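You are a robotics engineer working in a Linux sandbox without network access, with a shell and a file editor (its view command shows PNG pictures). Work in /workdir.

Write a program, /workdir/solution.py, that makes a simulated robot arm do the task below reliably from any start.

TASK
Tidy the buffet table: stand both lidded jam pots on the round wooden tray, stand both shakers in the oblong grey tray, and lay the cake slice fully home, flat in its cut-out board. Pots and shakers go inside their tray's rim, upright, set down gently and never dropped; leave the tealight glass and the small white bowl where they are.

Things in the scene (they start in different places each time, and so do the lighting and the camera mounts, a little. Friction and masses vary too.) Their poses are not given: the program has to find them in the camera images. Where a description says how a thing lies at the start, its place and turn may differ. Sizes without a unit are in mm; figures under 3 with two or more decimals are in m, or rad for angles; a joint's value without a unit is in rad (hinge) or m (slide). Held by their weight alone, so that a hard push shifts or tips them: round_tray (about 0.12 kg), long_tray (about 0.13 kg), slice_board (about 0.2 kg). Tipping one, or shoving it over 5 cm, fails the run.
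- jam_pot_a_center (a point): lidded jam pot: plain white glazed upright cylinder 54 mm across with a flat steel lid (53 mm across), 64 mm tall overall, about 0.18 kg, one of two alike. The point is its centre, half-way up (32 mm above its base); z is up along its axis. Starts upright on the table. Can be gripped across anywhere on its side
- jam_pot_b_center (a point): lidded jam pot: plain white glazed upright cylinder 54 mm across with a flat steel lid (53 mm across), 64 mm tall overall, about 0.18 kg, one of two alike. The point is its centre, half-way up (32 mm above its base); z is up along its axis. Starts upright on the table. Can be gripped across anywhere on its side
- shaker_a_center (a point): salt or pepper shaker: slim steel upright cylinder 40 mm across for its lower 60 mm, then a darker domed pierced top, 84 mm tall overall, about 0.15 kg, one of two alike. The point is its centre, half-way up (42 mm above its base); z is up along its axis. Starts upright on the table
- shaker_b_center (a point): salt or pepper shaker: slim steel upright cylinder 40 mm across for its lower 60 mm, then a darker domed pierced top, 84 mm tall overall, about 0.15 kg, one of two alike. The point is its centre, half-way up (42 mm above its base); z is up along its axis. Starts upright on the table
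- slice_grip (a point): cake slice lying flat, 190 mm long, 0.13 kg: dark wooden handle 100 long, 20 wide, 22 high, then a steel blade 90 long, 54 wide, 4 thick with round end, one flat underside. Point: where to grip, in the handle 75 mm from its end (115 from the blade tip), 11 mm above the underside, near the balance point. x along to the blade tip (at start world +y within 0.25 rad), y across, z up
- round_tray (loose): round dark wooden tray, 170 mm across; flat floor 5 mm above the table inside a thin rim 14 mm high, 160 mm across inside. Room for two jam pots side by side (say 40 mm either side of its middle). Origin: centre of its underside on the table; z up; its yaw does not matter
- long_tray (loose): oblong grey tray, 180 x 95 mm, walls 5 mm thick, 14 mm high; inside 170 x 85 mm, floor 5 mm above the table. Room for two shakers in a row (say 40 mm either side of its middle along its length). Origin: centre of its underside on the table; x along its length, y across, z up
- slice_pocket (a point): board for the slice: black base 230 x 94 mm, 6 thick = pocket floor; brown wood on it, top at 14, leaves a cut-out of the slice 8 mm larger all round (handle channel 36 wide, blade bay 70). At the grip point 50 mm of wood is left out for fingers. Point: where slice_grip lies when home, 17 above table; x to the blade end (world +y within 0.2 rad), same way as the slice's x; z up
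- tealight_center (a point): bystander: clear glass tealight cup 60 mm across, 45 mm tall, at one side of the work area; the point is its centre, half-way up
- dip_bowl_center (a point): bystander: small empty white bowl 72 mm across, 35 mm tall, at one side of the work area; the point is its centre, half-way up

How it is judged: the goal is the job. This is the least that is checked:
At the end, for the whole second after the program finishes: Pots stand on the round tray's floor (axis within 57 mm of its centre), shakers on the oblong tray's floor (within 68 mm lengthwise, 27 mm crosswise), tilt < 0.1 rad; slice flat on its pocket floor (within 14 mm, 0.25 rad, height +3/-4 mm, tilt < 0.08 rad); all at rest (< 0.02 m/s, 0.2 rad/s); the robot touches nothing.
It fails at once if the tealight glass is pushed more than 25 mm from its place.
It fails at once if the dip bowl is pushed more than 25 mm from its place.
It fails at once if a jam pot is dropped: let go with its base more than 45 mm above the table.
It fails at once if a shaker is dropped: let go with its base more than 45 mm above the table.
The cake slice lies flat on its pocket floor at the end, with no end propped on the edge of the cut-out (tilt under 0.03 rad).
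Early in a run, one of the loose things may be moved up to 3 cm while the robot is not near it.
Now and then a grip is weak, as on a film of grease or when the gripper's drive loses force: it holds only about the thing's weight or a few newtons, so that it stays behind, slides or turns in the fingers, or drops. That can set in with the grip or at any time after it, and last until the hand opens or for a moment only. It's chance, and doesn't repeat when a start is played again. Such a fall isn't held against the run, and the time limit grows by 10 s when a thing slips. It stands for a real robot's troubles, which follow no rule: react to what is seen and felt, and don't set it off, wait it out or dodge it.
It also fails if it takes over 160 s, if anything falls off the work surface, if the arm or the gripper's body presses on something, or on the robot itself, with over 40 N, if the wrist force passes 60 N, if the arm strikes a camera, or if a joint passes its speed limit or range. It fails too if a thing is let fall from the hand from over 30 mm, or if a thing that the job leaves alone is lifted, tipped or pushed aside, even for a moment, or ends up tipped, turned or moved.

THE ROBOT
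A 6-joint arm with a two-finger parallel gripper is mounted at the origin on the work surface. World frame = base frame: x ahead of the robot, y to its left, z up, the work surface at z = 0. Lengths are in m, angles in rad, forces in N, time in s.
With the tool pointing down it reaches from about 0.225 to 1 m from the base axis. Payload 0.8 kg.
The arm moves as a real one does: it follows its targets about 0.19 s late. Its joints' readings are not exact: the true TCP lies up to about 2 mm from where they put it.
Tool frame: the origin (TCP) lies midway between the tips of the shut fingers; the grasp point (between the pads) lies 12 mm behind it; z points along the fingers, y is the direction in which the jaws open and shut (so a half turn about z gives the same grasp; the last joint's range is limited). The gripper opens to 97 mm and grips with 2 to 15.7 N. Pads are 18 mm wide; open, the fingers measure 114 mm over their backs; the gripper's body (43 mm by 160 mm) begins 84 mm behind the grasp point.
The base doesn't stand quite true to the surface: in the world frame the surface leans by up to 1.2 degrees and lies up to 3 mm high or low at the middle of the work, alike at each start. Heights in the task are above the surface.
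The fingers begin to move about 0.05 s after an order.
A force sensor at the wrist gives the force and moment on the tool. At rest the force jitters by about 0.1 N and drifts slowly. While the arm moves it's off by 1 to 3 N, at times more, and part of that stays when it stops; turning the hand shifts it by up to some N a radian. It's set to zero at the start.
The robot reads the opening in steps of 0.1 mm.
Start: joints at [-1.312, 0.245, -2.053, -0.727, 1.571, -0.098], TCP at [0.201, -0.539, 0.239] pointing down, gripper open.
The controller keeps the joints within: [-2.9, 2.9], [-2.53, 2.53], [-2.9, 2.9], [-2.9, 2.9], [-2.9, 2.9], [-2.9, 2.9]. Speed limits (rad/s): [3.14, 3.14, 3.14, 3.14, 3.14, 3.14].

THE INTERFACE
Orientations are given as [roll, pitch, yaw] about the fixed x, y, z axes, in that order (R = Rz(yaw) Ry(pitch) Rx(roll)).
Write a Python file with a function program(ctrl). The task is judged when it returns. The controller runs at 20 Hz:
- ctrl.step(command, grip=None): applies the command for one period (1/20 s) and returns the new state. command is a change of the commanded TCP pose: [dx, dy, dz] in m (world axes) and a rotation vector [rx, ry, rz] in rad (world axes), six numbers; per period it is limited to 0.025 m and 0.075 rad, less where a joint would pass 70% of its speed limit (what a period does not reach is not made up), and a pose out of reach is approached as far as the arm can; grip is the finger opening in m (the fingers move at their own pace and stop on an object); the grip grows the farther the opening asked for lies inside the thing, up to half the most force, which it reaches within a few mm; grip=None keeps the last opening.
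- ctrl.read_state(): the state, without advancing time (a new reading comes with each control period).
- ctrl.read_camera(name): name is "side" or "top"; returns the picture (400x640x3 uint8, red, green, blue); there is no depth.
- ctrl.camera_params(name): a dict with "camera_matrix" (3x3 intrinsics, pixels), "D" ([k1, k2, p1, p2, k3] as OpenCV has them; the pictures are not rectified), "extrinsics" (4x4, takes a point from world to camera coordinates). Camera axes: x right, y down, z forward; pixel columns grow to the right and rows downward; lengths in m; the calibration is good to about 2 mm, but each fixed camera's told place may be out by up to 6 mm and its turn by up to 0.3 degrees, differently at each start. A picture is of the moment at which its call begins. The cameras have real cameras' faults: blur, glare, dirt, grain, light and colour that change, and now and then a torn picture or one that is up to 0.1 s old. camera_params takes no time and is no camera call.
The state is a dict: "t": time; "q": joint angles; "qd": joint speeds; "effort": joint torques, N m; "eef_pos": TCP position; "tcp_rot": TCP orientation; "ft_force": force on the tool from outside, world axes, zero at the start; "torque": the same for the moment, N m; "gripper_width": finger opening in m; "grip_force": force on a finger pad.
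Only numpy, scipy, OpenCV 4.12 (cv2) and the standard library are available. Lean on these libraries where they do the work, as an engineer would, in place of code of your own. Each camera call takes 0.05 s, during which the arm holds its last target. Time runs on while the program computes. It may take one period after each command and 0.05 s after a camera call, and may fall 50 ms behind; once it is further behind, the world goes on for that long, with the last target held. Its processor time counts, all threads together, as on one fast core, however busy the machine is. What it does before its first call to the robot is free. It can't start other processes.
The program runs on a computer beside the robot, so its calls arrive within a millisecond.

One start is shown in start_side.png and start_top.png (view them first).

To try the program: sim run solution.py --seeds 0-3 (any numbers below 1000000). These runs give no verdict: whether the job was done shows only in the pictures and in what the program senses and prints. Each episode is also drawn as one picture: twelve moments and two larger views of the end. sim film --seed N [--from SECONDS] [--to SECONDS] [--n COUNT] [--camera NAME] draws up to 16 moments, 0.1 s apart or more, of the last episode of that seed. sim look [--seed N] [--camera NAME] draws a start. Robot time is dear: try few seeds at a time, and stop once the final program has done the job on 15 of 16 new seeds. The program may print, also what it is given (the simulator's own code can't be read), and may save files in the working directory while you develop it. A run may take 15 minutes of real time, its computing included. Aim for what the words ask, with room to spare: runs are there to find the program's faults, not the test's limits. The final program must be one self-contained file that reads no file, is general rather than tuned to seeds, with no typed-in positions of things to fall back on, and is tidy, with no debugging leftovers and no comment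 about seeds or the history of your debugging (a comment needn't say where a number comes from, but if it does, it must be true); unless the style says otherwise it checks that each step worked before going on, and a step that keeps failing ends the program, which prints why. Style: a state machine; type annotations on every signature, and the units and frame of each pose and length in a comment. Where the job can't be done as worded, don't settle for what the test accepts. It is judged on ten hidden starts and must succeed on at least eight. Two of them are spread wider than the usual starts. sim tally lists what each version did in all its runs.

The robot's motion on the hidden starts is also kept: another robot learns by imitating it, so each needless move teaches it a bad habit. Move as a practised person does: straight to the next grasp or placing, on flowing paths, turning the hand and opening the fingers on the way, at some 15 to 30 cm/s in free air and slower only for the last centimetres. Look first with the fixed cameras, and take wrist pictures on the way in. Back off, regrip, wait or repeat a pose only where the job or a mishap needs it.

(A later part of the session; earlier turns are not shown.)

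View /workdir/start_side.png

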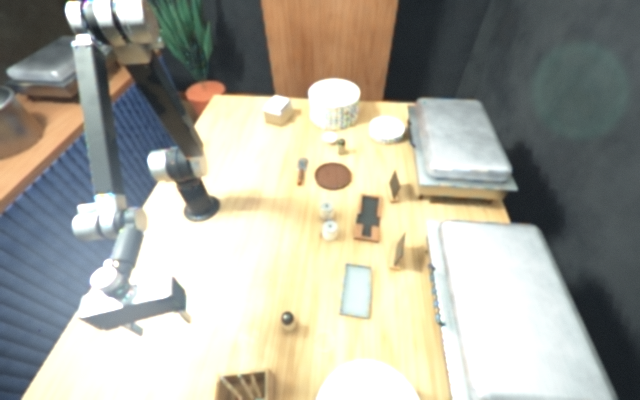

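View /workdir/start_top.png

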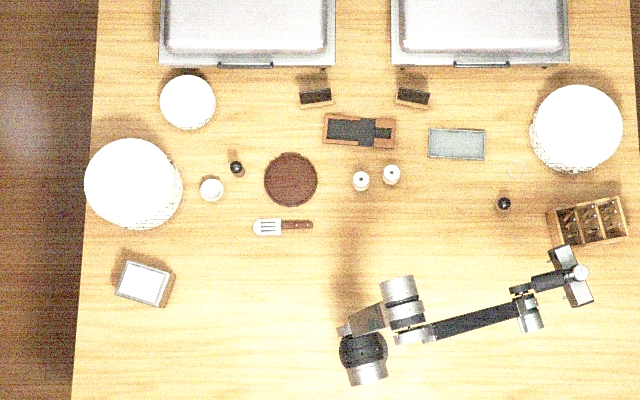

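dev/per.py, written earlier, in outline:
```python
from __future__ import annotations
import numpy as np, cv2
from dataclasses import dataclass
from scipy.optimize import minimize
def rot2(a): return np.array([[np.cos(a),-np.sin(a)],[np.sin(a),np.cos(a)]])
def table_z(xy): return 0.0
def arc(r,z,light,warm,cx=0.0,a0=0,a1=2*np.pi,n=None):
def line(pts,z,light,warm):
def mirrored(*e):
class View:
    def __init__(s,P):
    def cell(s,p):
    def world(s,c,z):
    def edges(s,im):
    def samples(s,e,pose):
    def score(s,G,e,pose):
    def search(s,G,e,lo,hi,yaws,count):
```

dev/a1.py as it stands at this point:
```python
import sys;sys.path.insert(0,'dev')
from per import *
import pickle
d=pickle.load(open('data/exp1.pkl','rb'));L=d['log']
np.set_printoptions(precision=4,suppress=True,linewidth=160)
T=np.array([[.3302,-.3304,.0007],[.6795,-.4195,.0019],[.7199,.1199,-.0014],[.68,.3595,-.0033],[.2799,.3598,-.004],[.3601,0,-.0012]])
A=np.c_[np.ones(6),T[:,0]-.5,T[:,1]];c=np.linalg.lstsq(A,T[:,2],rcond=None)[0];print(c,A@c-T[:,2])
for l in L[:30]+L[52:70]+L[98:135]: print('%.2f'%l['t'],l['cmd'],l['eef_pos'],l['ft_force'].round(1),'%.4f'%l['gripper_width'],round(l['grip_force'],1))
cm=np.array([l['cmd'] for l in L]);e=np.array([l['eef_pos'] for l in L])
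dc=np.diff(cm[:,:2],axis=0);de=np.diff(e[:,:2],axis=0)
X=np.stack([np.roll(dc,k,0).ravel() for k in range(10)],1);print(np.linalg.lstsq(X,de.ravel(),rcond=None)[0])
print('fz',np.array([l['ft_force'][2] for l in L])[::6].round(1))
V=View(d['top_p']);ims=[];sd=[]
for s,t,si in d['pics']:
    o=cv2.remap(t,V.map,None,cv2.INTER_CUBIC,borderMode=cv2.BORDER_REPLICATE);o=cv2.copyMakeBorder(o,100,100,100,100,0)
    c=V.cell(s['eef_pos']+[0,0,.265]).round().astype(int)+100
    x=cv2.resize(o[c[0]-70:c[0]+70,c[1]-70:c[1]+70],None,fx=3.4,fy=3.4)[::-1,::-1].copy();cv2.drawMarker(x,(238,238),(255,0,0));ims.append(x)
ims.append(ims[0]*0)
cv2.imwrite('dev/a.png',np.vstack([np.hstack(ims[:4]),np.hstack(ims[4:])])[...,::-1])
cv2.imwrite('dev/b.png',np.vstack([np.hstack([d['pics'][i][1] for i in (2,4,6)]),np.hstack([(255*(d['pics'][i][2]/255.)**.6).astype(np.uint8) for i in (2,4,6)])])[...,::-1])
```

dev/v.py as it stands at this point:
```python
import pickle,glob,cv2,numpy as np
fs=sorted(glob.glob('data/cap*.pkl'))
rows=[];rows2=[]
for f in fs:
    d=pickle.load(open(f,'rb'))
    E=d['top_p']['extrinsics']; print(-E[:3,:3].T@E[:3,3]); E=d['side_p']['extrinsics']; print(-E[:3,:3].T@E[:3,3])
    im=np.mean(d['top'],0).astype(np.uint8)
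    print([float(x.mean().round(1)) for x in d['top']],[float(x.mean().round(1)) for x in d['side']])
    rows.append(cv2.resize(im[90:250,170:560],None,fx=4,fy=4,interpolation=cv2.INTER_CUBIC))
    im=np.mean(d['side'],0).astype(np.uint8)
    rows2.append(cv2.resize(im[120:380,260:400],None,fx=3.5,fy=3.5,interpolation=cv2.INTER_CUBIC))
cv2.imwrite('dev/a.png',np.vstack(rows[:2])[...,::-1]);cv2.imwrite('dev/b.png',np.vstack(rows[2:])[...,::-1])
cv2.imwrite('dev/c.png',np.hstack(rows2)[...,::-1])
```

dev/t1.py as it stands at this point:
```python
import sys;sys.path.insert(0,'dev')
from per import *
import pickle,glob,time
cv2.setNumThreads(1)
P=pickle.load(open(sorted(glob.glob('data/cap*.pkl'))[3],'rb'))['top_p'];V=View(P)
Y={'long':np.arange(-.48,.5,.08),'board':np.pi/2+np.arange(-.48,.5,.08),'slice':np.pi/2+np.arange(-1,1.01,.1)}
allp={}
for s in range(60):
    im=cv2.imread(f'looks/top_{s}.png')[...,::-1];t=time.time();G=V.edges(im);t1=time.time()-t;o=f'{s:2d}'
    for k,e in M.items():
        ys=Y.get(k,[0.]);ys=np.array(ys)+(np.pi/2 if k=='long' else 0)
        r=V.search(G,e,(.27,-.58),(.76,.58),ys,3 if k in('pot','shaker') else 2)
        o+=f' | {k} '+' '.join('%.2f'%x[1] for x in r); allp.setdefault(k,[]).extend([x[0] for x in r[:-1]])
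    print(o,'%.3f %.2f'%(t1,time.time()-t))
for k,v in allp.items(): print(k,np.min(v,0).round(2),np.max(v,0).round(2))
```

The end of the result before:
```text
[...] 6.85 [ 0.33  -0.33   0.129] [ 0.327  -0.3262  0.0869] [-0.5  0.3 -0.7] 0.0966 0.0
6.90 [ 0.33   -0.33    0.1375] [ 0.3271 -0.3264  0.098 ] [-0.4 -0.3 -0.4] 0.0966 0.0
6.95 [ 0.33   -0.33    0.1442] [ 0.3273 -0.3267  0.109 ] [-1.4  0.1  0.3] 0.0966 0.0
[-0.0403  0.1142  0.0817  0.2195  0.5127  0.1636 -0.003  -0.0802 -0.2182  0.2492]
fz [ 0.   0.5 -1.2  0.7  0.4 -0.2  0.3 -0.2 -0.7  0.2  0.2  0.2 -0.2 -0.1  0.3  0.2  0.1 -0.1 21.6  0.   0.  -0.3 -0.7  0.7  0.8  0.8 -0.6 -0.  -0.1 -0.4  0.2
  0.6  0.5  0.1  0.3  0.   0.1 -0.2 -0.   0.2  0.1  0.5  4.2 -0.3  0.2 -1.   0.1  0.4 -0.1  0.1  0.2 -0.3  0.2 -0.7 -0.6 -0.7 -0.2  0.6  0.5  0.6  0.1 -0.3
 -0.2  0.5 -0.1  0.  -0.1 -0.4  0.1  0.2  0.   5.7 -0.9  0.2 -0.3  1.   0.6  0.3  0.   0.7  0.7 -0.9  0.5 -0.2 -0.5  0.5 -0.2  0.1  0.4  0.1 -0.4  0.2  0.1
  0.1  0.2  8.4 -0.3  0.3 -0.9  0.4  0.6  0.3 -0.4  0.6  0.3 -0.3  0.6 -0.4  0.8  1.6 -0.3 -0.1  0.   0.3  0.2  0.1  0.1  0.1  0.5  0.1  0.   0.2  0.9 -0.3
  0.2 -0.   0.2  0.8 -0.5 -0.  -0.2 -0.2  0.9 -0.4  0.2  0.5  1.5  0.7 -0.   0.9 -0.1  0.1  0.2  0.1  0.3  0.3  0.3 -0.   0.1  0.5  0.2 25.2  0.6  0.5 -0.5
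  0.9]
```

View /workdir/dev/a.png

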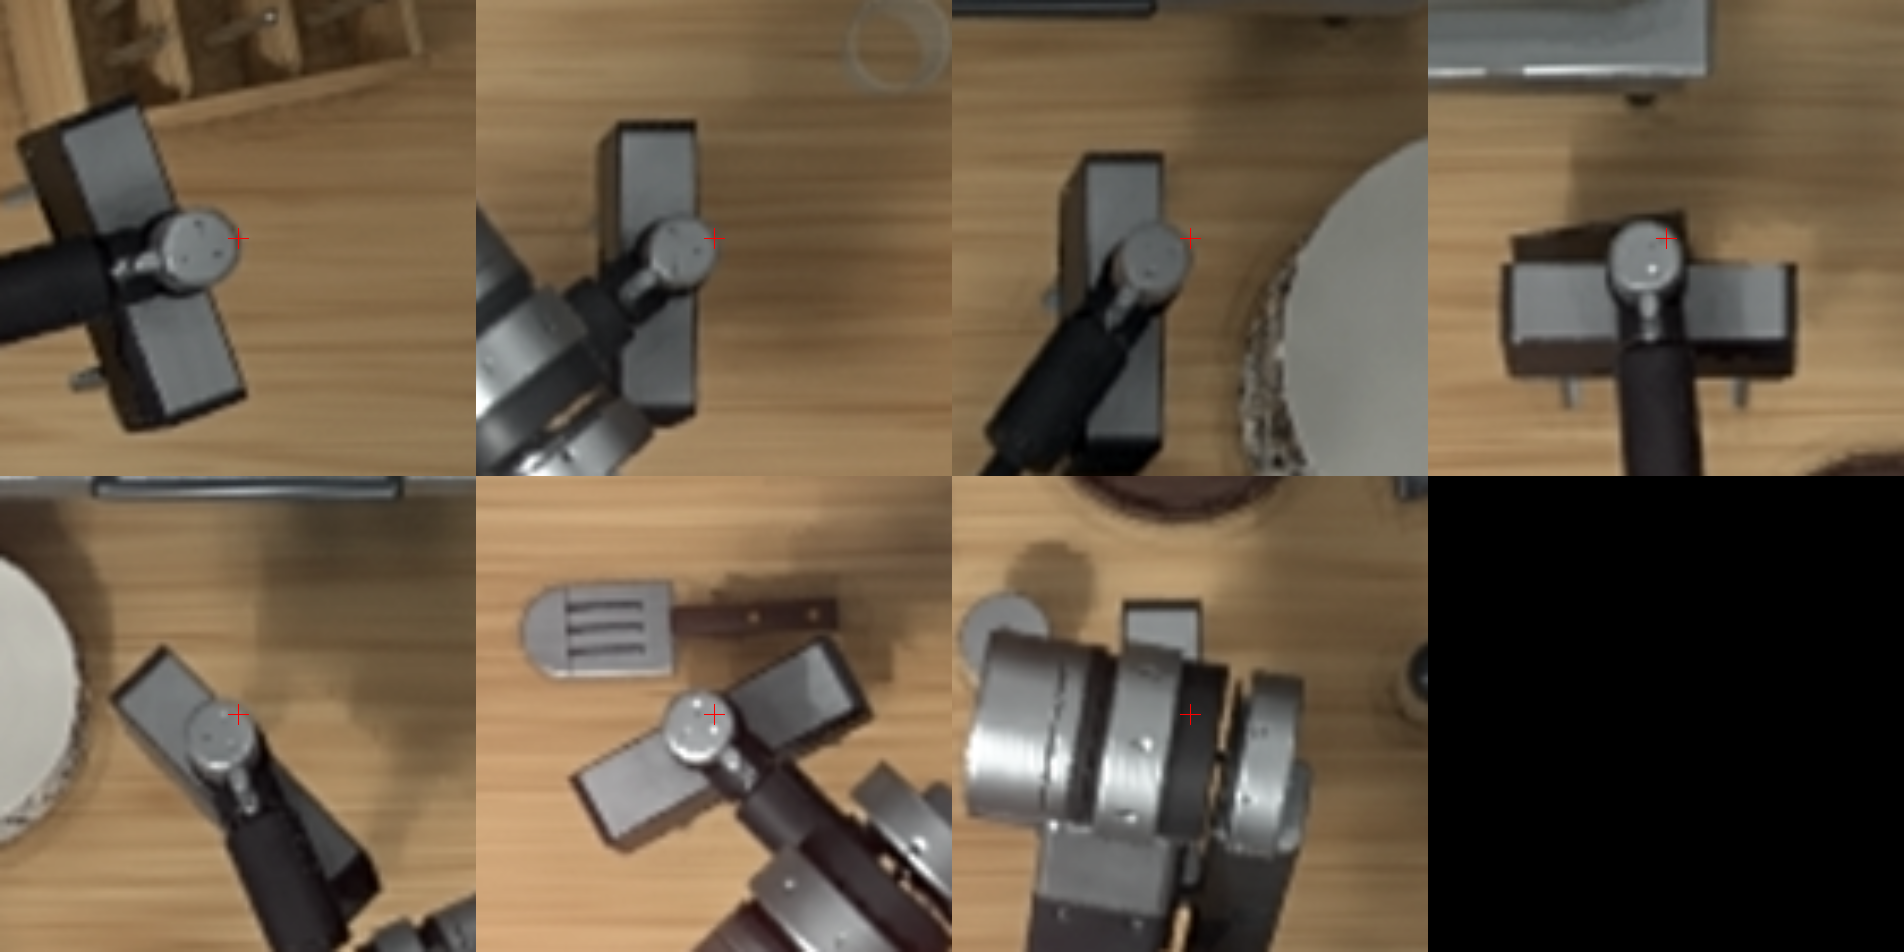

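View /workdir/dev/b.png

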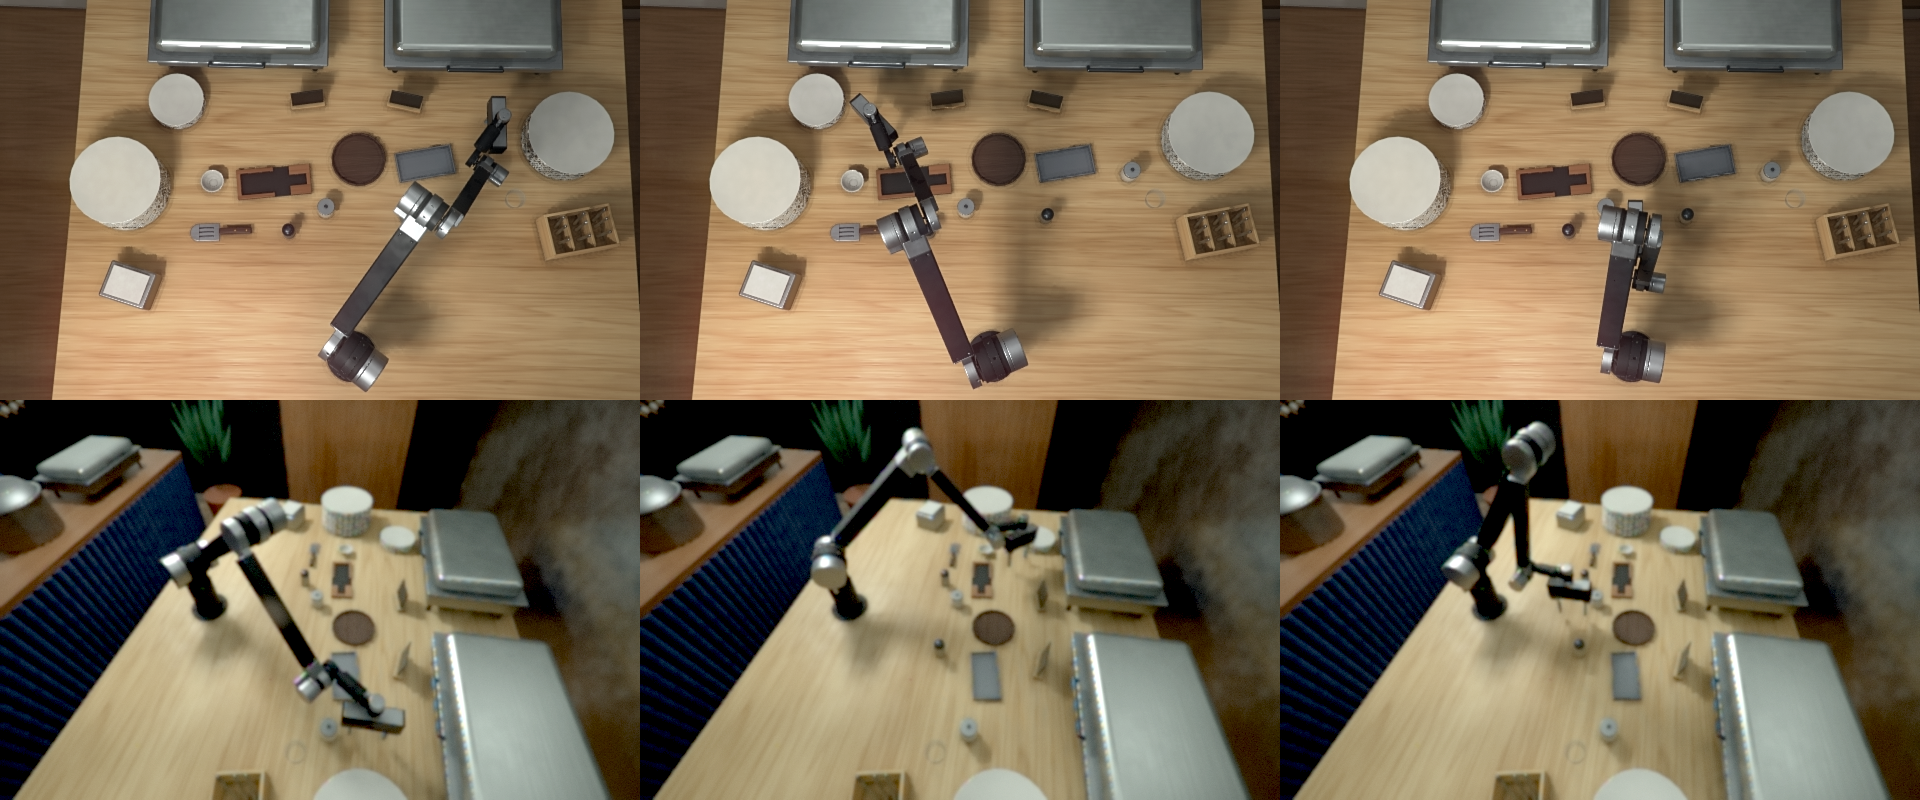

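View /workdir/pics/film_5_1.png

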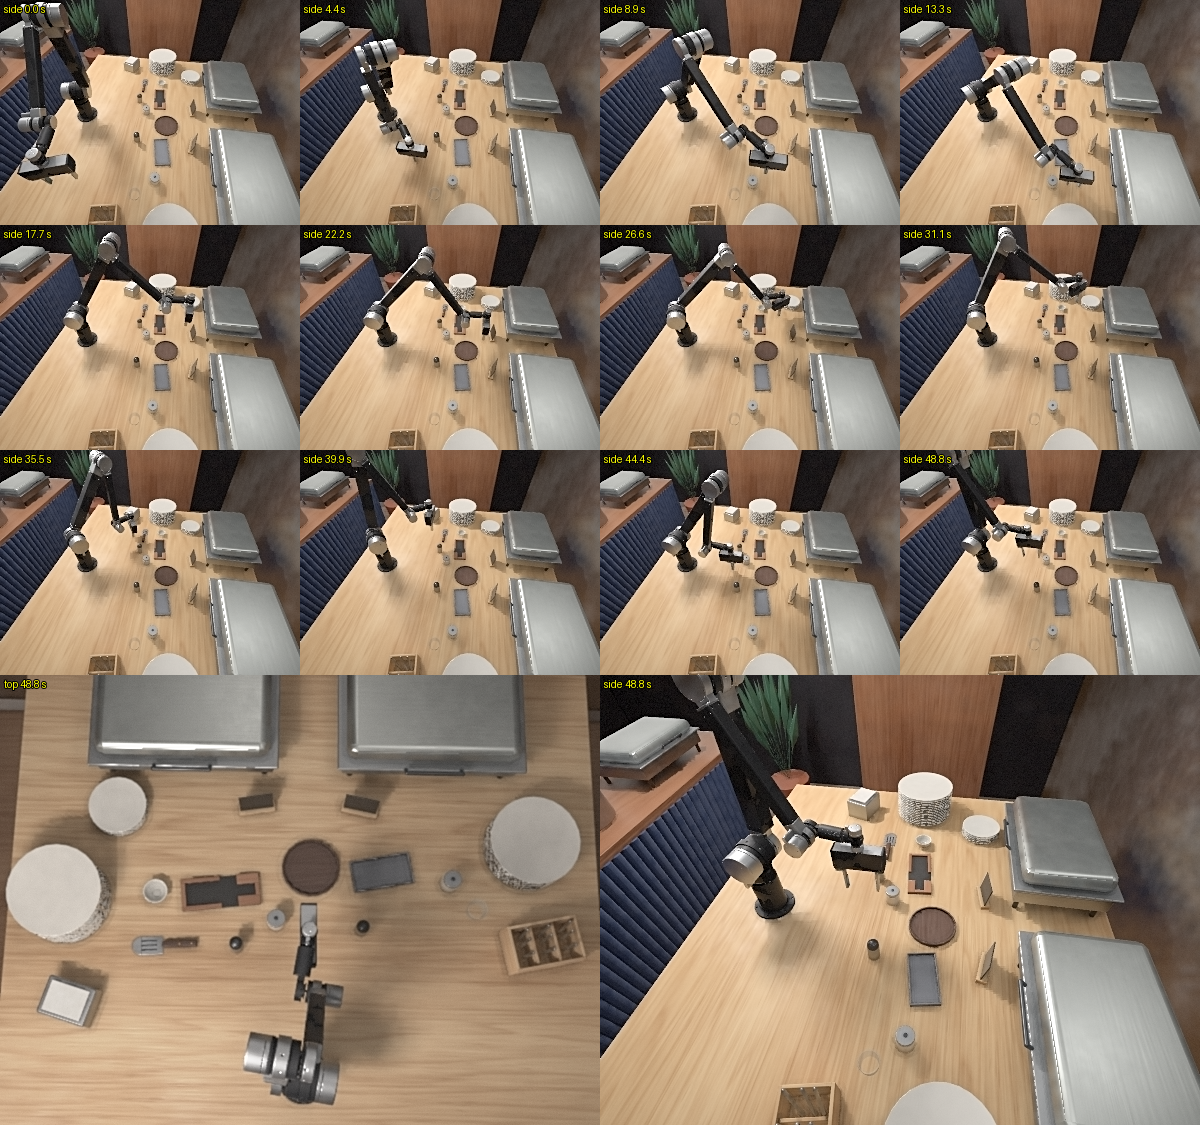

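```bash
cd /workdir; cat > dev/a2.py <<'E'
import sys;sys.path.insert(0,'dev')
from per import *
import pickle,glob
from scipy.optimize import least_squares
np.set_printoptions(precision=4,suppress=True,linewidth=160)
def foot(r): return np.vstack([arc(r,.005,1,0.5,a0=.8,a1=2.4),arc(r,.005,1,.5,a0=-1.75,a1=-.85)])
def meas(V,im,s):
    G=V.edges(im);out=[]
    z=s['eef_pos'][2]+.21
    best=[]
    for r in (.019,.020,.021,.022,.023):
      for e in (arc(r,z,0,1),arc(r,z,-1,0),arc(r,z,-.3,1)):
        best.append((r,)+V.search(G,e,s['eef_pos'][:2]-.025,s['eef_pos'][:2]+.025,[0.],1)[0])
    for k in range(3):
        b=max(best[k::3],key=lambda b:b[2]);print('   cap',k,b[0],(b[1][:2]-s['eef_pos'][:2])*1000,round(b[2],2))
    b=max([(r,)+V.search(G,foot(r),(-.025,-.025),(.025,.025),[0.],1)[0] for r in np.arange(.07,.078,.001)],key=lambda b:b[2]);print(' foot',b[0],b[1][:2]*1000,b[2])
d=pickle.load(open('data/exp1.pkl','rb'));V=View(d['top_p'])
for s,t,_ in d['pics']: print(s['eef_pos']);meas(V,t,s)
for f in sorted(glob.glob('data/cap*.pkl')):
    c=pickle.load(open(f,'rb'));print(f);meas(View(c['top_p']),np.mean(c['top'],0),c['state'])
# fixtures
s,t,si=d['pics'][0]
cv2.imwrite('dev/a.png',cv2.resize(np.vstack([t,(255*(si/255.)**.6).astype(np.uint8)]),None,fx=2.5,fy=2.5,interpolation=cv2.INTER_CUBIC)[...,::-1])
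E
python3 dev/a2.py
```

View /workdir/dev/a.png

```text
[ 0.2007 -0.5383  0.2377]
   cap 0 0.019 [ 2.6614 -4.3851] 0.62
   cap 1 0.019 [-1.3915  5.4639] 0.68
   cap 2 0.019 [-0.5777  2.4915] 0.54
 foot 0.07100000000000001 [-3.5791 11.6206] 0.8293149900481906
[ 0.3313 -0.3317  0.0302]
   cap 0 0.019 [1.8151 3.6573] 0.58
   cap 1 0.019 [-1.0572  6.9795] 0.69
   cap 2 0.019 [0.9243 4.91  ] 0.57
 foot 0.07200000000000001 [-6.0592 10.3504] 0.6303222914000959
[ 0.6805 -0.4203  0.03  ]
   cap 0 0.019 [5.3613 1.3383] 0.64
   cap 1 0.019 [2.4421 7.6458] 0.53
   cap 2 0.019 [4.7714 1.9511] 0.54
 foot 0.07 [-18.6361   8.749 ] 0.45172608139414616
[0.7218 0.12   0.0311]
   cap 0 0.019 [10.4079 11.3914] 0.6
   cap 1 0.019 [ 7.6196 11.568 ] 0.94
   cap 2 0.019 [ 7.7866 11.3217] 0.66
 foot 0.07 [ 24.0788 -15.9772] 0.39458928630436363
[0.6818 0.3604 0.0313]
   cap 0 0.023 [ 2.531  20.6699] 0.56
   cap 1 0.019 [ 1.8268 13.9685] 0.61
   cap 2 0.019 [ 2.7924 13.8079] 0.53
 foot 0.07400000000000001 [ -1.8366 -15.9841] 0.32023849368150675
[0.2808 0.3607 0.0296]
   cap 0 0.019 [-0.5661 13.7046] 0.69
   cap 1 0.019 [-2.5509 12.4437] 0.76
   cap 2 0.019 [-1.4007 13.1335] 0.69
 foot 0.07700000000000001 [-3.6903  4.6891] 0.29183261099933105
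[ 0.3612 -0.0007  0.0292]
   cap 0 0.02 [14.7158 21.9444] 0.48
   cap 1 0.02 [13.6901 21.7694] 0.64
   cap 2 0.02 [14.5929 21.8381] 0.51
 foot 0.07700000000000001 [ -3.9049 -13.0493] 0.32212731920435833
data/cap_1799213006923.pkl
   cap 0 0.019 [  5.581  -10.8887] 0.77
   cap 1 0.019 [ 4.3539 -6.8541] 0.78
   cap 2 0.019 [ 5.503  -9.6997] 0.74
 foot 0.07100000000000001 [2.7384 2.7102] 0.8393623601123119
data/cap_1799213007134.pkl
   cap 0 0.019 [ 2.6329 -4.4391] 0.62
   cap 1 0.019 [-1.383   5.3446] 0.69
   cap 2 0.019 [-0.581   2.6557] 0.55
 foot 0.07100000000000001 [-3.6018 11.6678] 0.8318847488381518
data/cap_1799213007560.pkl
   cap 0 0.019 [  1.9781 -21.4744] 0.7
   cap 1 0.019 [  3.1068 -19.0419] 0.8
   cap 2 0.019 [  2.587  -20.6098] 0.7
 foot 0.07100000000000001 [-3.7308 -9.451 ] 0.8479984350174694
data/cap_1799213008047.pkl
   cap 0 0.019 [  0.6705 -14.5676] 0.66
   cap 1 0.019 [-0.9961 -9.323 ] 0.76
   cap 2 0.019 [ -0.077  -11.8348] 0.64
 foot 0.07300000000000001 [-3.2669 -0.4816] 0.8962220170564097
```

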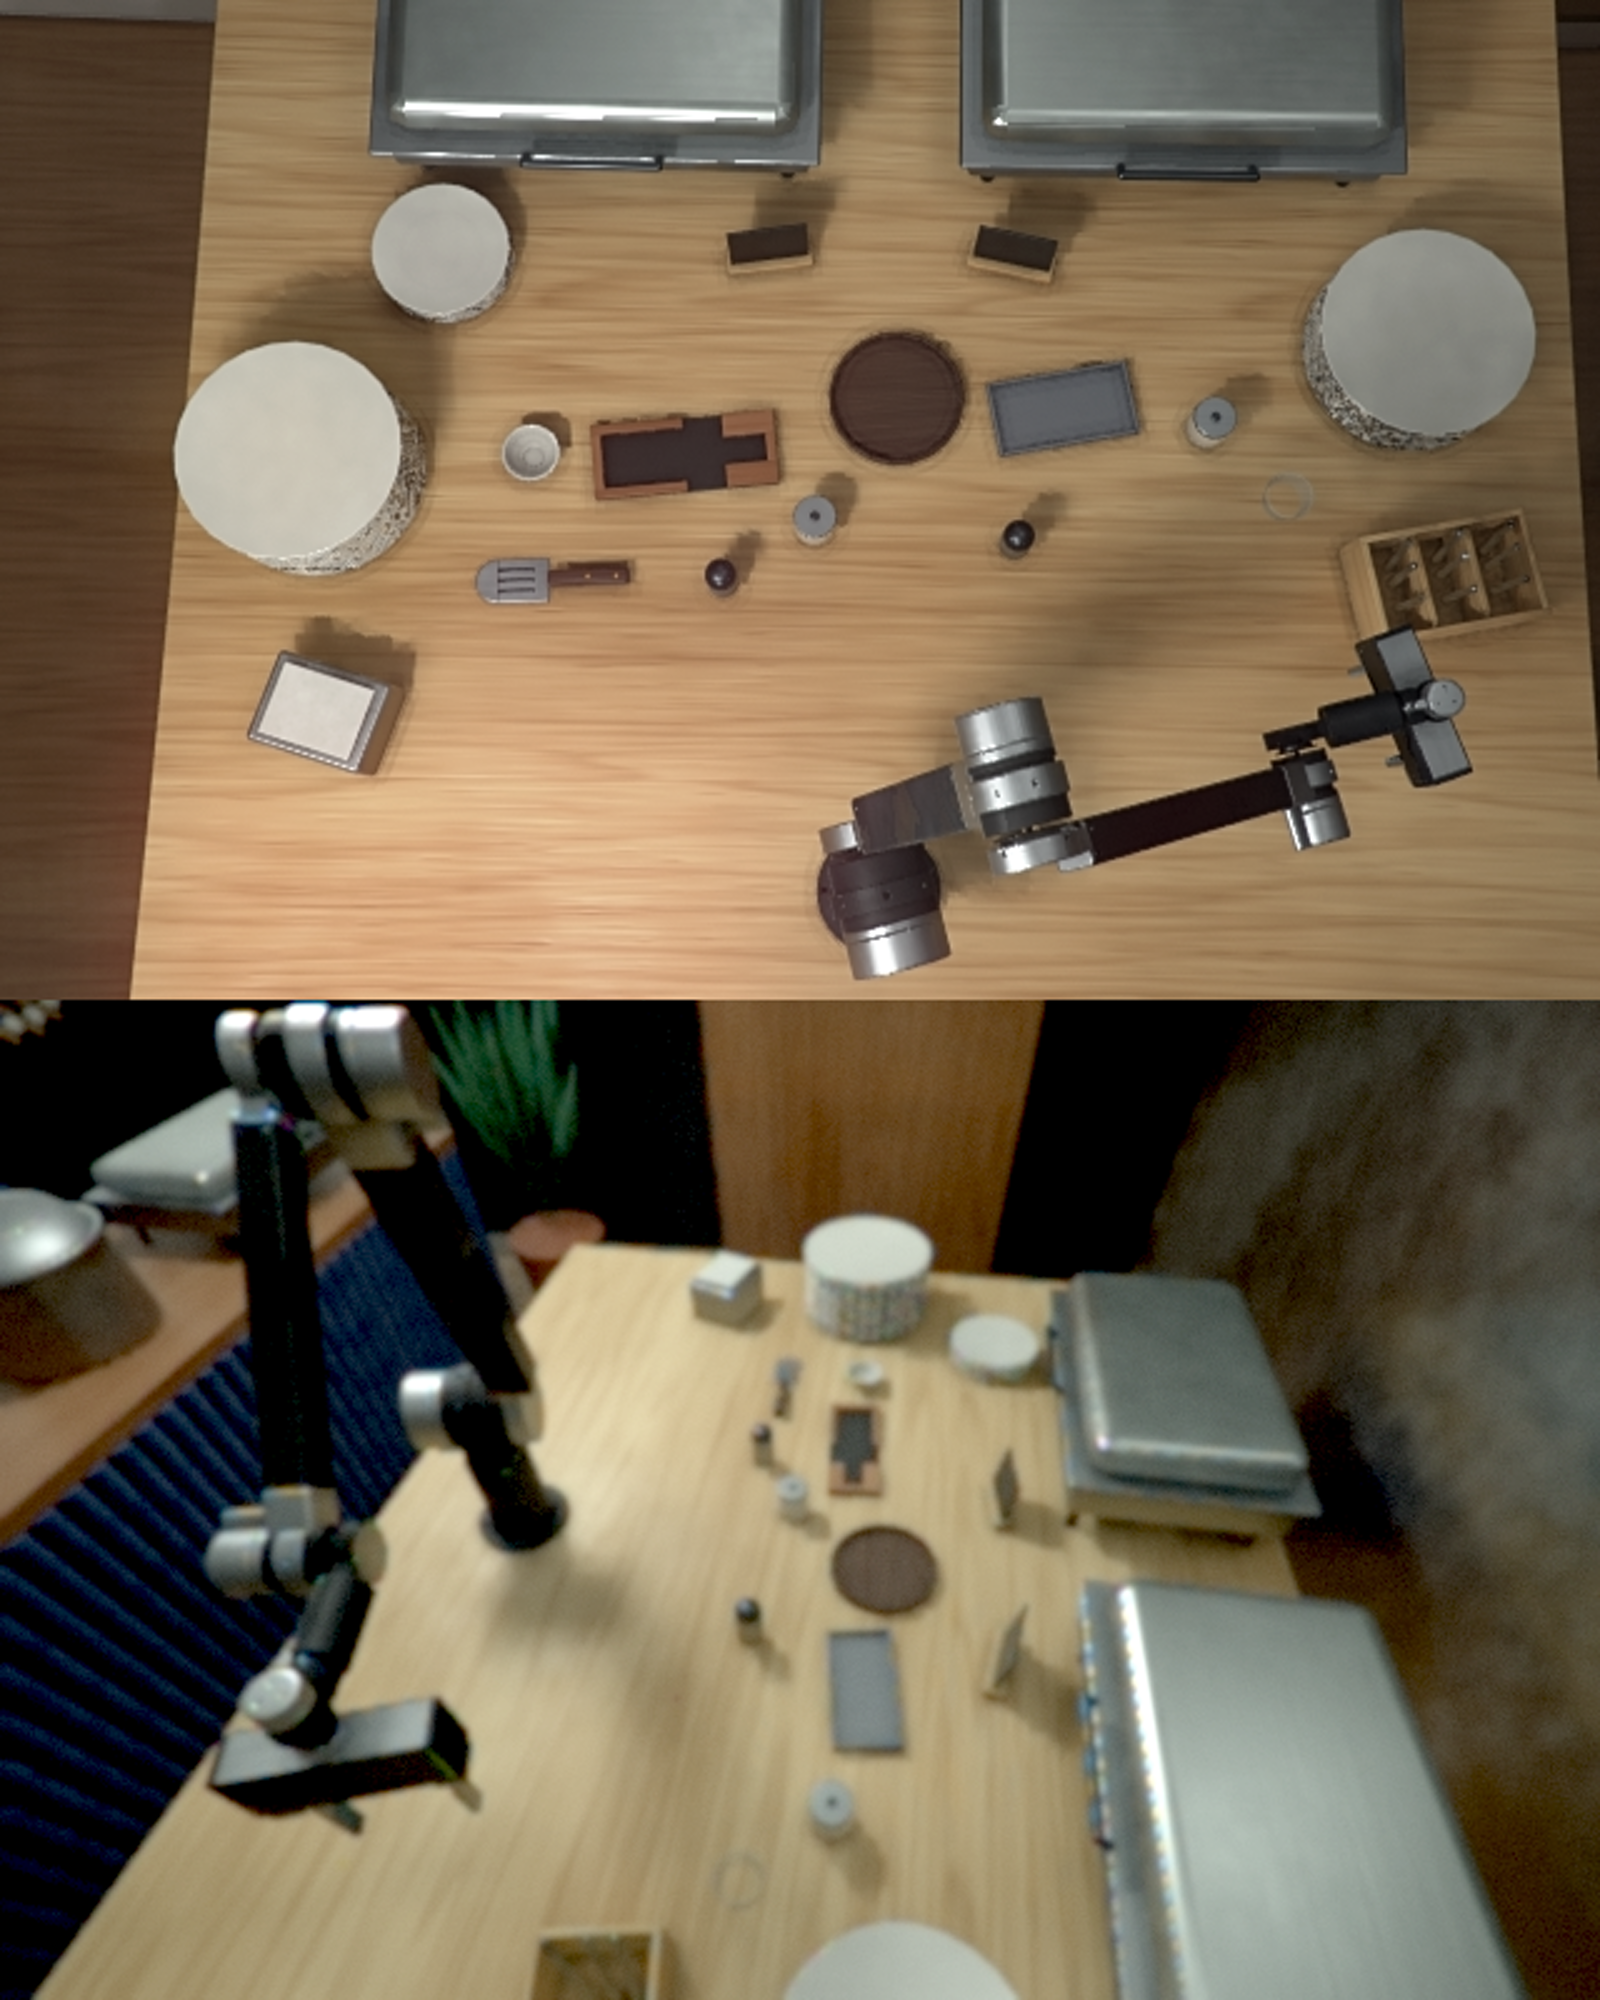

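```bash
cd /workdir; cat > dev/a3.py <<'E'
import sys;sys.path.insert(0,'dev')
from per import *
import pickle,glob
np.set_printoptions(precision=4,suppress=True,linewidth=160)
d=pickle.load(open('data/exp1.pkl','rb'));V=View(d['top_p'])
def tri(a,b):
    Ps=[];x=[]
    for P,u in((d['top_p'],a),(d['side_p'],(b[0],b[1]-1000))):
        Ps.append(P['extrinsics'][:3]);x.append(cv2.undistortPoints(np.array([[u]],float)/2.5,P['camera_matrix'],P['D']).reshape(2,1))
    X=cv2.triangulatePoints(*Ps,*x);return (X[:3]/X[3]).ravel()
print('L stack',tri((288,448),(868,1250)),'edge',tri((400,455),(868,1283)),'small',tri((441,251),(994,1340)),'sign',tri((808,226),(1018,1480)),tri((1057,240),(1022,1650)),'signbase',tri((1052,283),(983,1697)),'box',tri((1368,540),(662,1930)),tri((1400,650),(540,1932)),'Rstack',tri((1322,335),(915,1922)))
def hand(s,top,w=.0215,l=.08,bot=.096):
    p=s['eef_pos'];yaw=s['tcp_rot'][2]
    out=[]
    for pts in ([(w,.03),(w,l)],[(w,l),(-w,l)],[(-w,l),(-w,.03)],[(-w,-.03),(-w,-l)],[(-w,-l),(w,-l)],[(w,-l),(w,-.03)]):
        e=line(np.array(pts)*1000,0,1,.5);n=rot2(yaw)@e[0,3:5]
        e[:,2]=p[2]+(bot if n@(V.eye[:2]-p[:2])>0 else top);out.append(e)
    return np.vstack(out)
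data=[(V,t,s) for s,t,_ in d['pics']]
for f in sorted(glob.glob('data/cap*.pkl')):
    c=pickle.load(open(f,'rb'));data.append((View(c['top_p']),np.mean(c['top'],0),c['state']))
Gs=[v.edges(t) for v,t,s in data]
for top in(.13,.14,.15,.16,.17):
    print(top)
    for (V,t,s),G in zip(data,Gs):
        r=V.search(G,hand(s,top),s['eef_pos'][:2]-.025,s['eef_pos'][:2]+.025,[s['tcp_rot'][2]],1)[0]
        print('  ',s['eef_pos'][:2],((r[0][:2]-s['eef_pos'][:2])*1000).round(1),round(r[1],2))
E
python3 dev/a3.py
cat > dev/t2.py <<'E'
import sys;sys.path.insert(0,'dev')
from per import *
import pickle,glob
P=pickle.load(open(sorted(glob.glob('data/cap*.pkl'))[3],'rb'))['top_p'];V=View(P)
Y={'long':np.pi/2+np.arange(-.48,.5,.08),'board':np.pi/2+np.arange(-.48,.5,.08),'slice':np.pi/2+np.arange(-1,1.01,.1)}
ims=[]
for s in range(60):
    im=cv2.imread(f'looks/top_{s}.png')[...,::-1];G=V.edges(im)
    b=V.search(G,M['bowl'],(.27,-.62),(.76,.62),[0.],1)[0][0]
    Q=np.dstack([G[...,0]**2-G[...,1]**2,2*G[...,0]*G[...,1],G[...,2]**2-G[...,3]**2,2*G[...,2]*G[...,3]])
    g=np.arange(-18,19)*CELL;X,Yy=np.meshgrid(g,g,indexing='ij');r=np.hypot(X,Yy);a=np.arctan2(Yy,X);w=((r>.025)&(r<.034))*1.;w/=w.sum()
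    k=np.dstack([w*np.cos(2*a),w*np.sin(2*a)]*2).astype(np.float32)
    sc=sum(cv2.filter2D(Q[...,i],-1,k[...,i]) for i in range(4))
    pen=np.zeros(sc.shape,np.uint8)
    sg=-np.sign(b[1]);lo=V.cell(np.array([.34,min(sg*.3,sg*.58),.04])).astype(int);hi=V.cell(np.array([.72,max(sg*.3,sg*.58),.04])).astype(int)
    pen[lo[0]:hi[0],lo[1]:hi[1]]=1
    for kk,n,rad in(('pot',2,.05),('shaker',2,.045),('slice',1,.04),('round',1,.025),('long',1,.025),('board',1,.025)):
        for p,_ in V.search(G,M[kk],(.27,-.58),(.76,.58),Y.get(kk,[0.]),n):
            c,_=V.samples(M[kk],p);h=cv2.convexHull(c[:,::-1].astype(np.int32));cv2.fillConvexPoly(pen,h,0);cv2.polylines(pen,[h],True,0,26)
    sc=sc*pen;i,j=np.unravel_index(sc.argmax(),sc.shape);v=sc[i,j];cv2.circle(sc,(int(j),int(i)),20,0,-1)
    print(s,V.world([i,j],.04).round(2),'%.2f %.2f'%(v,sc.max()),'bowl',b[:2].round(2))
    o=cv2.remap(im,V.map,None,1)[i-35:i+35,j-35:j+35];o=cv2.normalize(cv2.resize(o,None,fx=2,fy=2),None,0,255,cv2.NORM_MINMAX);cv2.putText(o,str(s),(0,14),0,.5,(255,0,0));ims.append(o)
cv2.imwrite('dev/a.png',np.vstack([np.hstack(ims[i*10:i*10+10]) for i in range(6)])[...,::-1])
E
python3 dev/t2.py
```

View /workdir/dev/a.png

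```text
L stack [0.5002 0.7164 0.1263] edge [0.5042 0.5891 0.1243] small [0.7797 0.5736 0.0293] sign [0.7992 0.1107 0.1018] [ 0.7915 -0.1965  0.1017] signbase [ 0.7684 -0.2048 -0.0218] box [ 0.4203 -0.5735  0.0761] [ 0.2919 -0.5991  0.0818] Rstack [ 0.679  -0.5259  0.0758]
0.13
   [ 0.2007 -0.5383] [ 1.4 -1.8] 0.61
   [ 0.3313 -0.3317] [1.1 3.4] 0.55
   [ 0.6805 -0.4203] [7.9 2.4] 0.58
   [0.7218 0.12  ] [11.  12.8] 0.48
   [0.6818 0.3604] [ 8.2 16.5] 0.61
   [0.2808 0.3607] [ 1.6 16.2] 0.59
   [ 0.3612 -0.0007] [4.5 8.6] 0.27
   [ 0.2007 -0.5383] [ 3.7 -5.2] 0.47
   [ 0.2007 -0.5383] [ 1.4 -1.8] 0.61
   [ 0.2007 -0.5383] [ -0.6 -14.9] 0.48
   [ 0.2007 -0.5383] [  1.4 -17.1] 0.6
0.14
   [ 0.2007 -0.5383] [0.9 0.3] 0.62
   [ 0.3313 -0.3317] [-0.6  3.7] 0.59
   [ 0.6805 -0.4203] [4.6 3.4] 0.63
   [0.7218 0.12  ] [11.  11.1] 0.46
   [0.6818 0.3604] [ 5.1 14.8] 0.65
   [0.2808 0.3607] [ 1.1 15.2] 0.67
   [ 0.3612 -0.0007] [4.7 8.7] 0.29
   [ 0.2007 -0.5383] [ 2.7 -1.6] 0.4
   [ 0.2007 -0.5383] [0.9 0.3] 0.62
   [ 0.2007 -0.5383] [  2.9 -21.8] 0.48
   [ 0.2007 -0.5383] [  1.  -14.2] 0.56
0.15
   [ 0.2007 -0.5383] [-0.5  4.9] 0.65
   [ 0.3313 -0.3317] [-2.3  5.6] 0.58
   [ 0.6805 -0.4203] [1.3 6.7] 0.69
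   [0.7218 0.12  ] [ 3.3 12.8] 0.52
   [0.6818 0.3604] [ 2. 13.] 0.65
   [0.2808 0.3607] [ 0.6 14.1] 0.69
   [ 0.3612 -0.0007] [3.1 8.8] 0.29
   [ 0.2007 -0.5383] [ 5.4 -5.7] 0.54
   [ 0.2007 -0.5383] [-0.6  4.9] 0.66
   [ 0.2007 -0.5383] [  1.3 -15.5] 0.56
   [ 0.2007 -0.5383] [-0.4 -8.5] 0.56
0.16
   [ 0.2007 -0.5383] [-3.1  5.3] 0.7
   [ 0.3313 -0.3317] [-4.1  7.5] 0.58
   [ 0.6805 -0.4203] [1.6 7.9] 0.67
   [0.7218 0.12  ] [1.8 9.3] 0.53
   [0.6818 0.3604] [ 1.9 13.8] 0.64
   [0.2808 0.3607] [-0.1 13.6] 0.65
   [ 0.3612 -0.0007] [1.5 9.2] 0.28
   [ 0.2007 -0.5383] [ 5.5 -4.9] 0.62
   [ 0.2007 -0.5383] [-2.9  5.3] 0.71
   [ 0.2007 -0.5383] [  2.2 -14.3] 0.62
   [ 0.2007 -0.5383] [-0.5 -7.4] 0.67
0.17
   [ 0.2007 -0.5383] [-0.5 11.1] 0.65
   [ 0.3313 -0.3317] [-5.8  9.4] 0.54
   [ 0.6805 -0.4203] [-5.4  8.6] 0.58
   [0.7218 0.12  ] [1.8 8.7] 0.53
   [0.6818 0.3604] [-3.9  9.4] 0.66
   [0.2808 0.3607] [-0.3 11.2] 0.59
   [ 0.3612 -0.0007] [-0.2  9.4] 0.26
   [ 0.2007 -0.5383] [ 5.2 -1.9] 0.56
   [ 0.2007 -0.5383] [-0.5 11.1] 0.65
   [ 0.2007 -0.5383] [ -1.5 -14.2] 0.58
   [ 0.2007 -0.5383] [-0.6 -4.6] 0.65
0 [0.58 0.53] 0.90 0.40 bowl [ 0.57 -0.51]
1 [ 0.47 -0.49] 0.48 0.28 bowl [0.52 0.46]
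2 [0.48 0.5 ] 0.85 0.49 bowl [ 0.51 -0.52]
3 [0.51 0.57] 0.39 0.35 bowl [ 0.68 -0.46]
4 [0.48 0.48] 0.39 0.35 bowl [ 0.45 -0.48]
5 [0.71 0.56] 0.36 0.24 bowl [ 0.45 -0.46]
6 [ 0.49 -0.5 ] 0.30 0.24 bowl [0.5  0.51]
7 [0.43 0.58] 0.40 0.38 bowl [ 0.48 -0.61]
8 [0.58 0.51] 0.54 0.26 bowl [ 0.51 -0.48]
9 [ 0.53 -0.38] 0.43 0.26 bowl [0.51 0.46]
10 [0.68 0.53] 0.40 0.35 bowl [ 0.51 -0.49]
11 [0.51 0.44] 0.51 0.41 bowl [ 0.57 -0.55]
12 [ 0.38 -0.56] 0.46 0.40 bowl [0.58 0.5 ]
13 [0.72 0.58] 0.25 0.21 bowl [ 0.55 -0.5 ]
14 [ 0.6  -0.56] 0.38 0.30 bowl [0.51 0.49]
15 [ 0.4  -0.58] 0.43 0.38 bowl [0.48 0.48]
16 [0.58 0.5 ] 0.31 0.28 bowl [ 0.5  -0.48]
17 [0.47 0.58] 0.42 0.41 bowl [ 0.53 -0.5 ]
18 [ 0.45 -0.39] 0.42 0.39 bowl [0.51 0.45]
19 [0.52 0.53] 0.57 0.38 bowl [ 0.5  -0.51]
20 [ 0.46 -0.5 ] 0.46 0.30 bowl [0.54 0.43]
21 [ 0.64 -0.37] 0.36 0.34 bowl [0.54 0.5 ]
22 [0.53 0.44] 0.39 0.34 bowl [ 0.57 -0.49]
23 [ 0.5  -0.46] 0.43 0.40 bowl [0.48 0.47]
24 [0.56 0.51] 0.39 0.38 bowl [ 0.57 -0.49]
25 [ 0.37 -0.58] 0.44 0.38 bowl [0.51 0.47]
26 [0.53 0.43] 0.39 0.34 bowl [ 0.49 -0.53]
27 [ 0.53 -0.45] 0.28 0.27 bowl [0.43 0.41]
28 [ 0.58 -0.52] 0.80 0.40 bowl [0.5  0.43]
29 [ 0.36 -0.32] 0.48 0.33 bowl [0.48 0.48]
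30 [ 0.4  -0.58] 0.43 0.42 bowl [0.51 0.46]
31 [0.52 0.47] 0.36 0.27 bowl [ 0.44 -0.54]
32 [0.71 0.55] 0.30 0.29 bowl [ 0.68 -0.39]
33 [ 0.54 -0.48] 0.48 0.27 bowl [0.53 0.43]
34 [0.55 0.44] 0.42 0.31 bowl [ 0.46 -0.49]
35 [0.37 0.46] 0.44 0.33 bowl [ 0.5 -0.5]
36 [0.53 0.5 ] 0.37 0.28 bowl [ 0.49 -0.51]
37 [ 0.54 -0.5 ] 0.48 0.25 bowl [0.5  0.48]
38 [0.43 0.34] 0.46 0.35 bowl [ 0.54 -0.42]
39 [ 0.63 -0.54] 0.45 0.35 bowl [0.5  0.52]
40 [0.71 0.55] 0.37 0.34 bowl [ 0.56 -0.45]
41 [0.55 0.45] 0.42 0.37 bowl [ 0.57 -0.42]
42 [ 0.51 -0.33] 0.35 0.32 bowl [0.49 0.44]
43 [ 0.49 -0.51] 0.45 0.31 bowl [0.52 0.46]
44 [ 0.49 -0.51] 0.53 0.32 bowl [0.52 0.5 ]
45 [ 0.51 -0.51] 0.35 0.28 bowl [0.52 0.5 ]
46 [ 0.34 -0.58] 0.36 0.29 bowl [0.48 0.5 ]
47 [0.36 0.31] 0.62 0.39 bowl [ 0.47 -0.51]
48 [ 0.53 -0.47] 0.49 0.29 bowl [0.57 0.44]
49 [0.7  0.57] 0.38 0.35 bowl [ 0.52 -0.5 ]
50 [ 0.51 -0.45] 0.40 0.34 bowl [0.61 0.53]
51 [ 0.5  -0.31] 0.43 0.39 bowl [0.54 0.38]
52 [ 0.53 -0.53] 0.53 0.36 bowl [0.48 0.43]
53 [ 0.4  -0.58] 0.43 0.40 bowl [0.48 0.49]
54 [0.54 0.45] 0.40 0.36 bowl [ 0.51 -0.49]
55 [0.53 0.48] 0.33 0.32 bowl [ 0.49 -0.51]
56 [0.58 0.56] 0.41 0.38 bowl [ 0.51 -0.51]
57 [0.49 0.43] 0.40 0.36 bowl [ 0.53 -0.5 ]
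58 [ 0.53 -0.48] 0.45 0.38 bowl [0.55 0.48]
59 [ 0.5  -0.49] 0.52 0.31 bowl [0.55 0.46]
```

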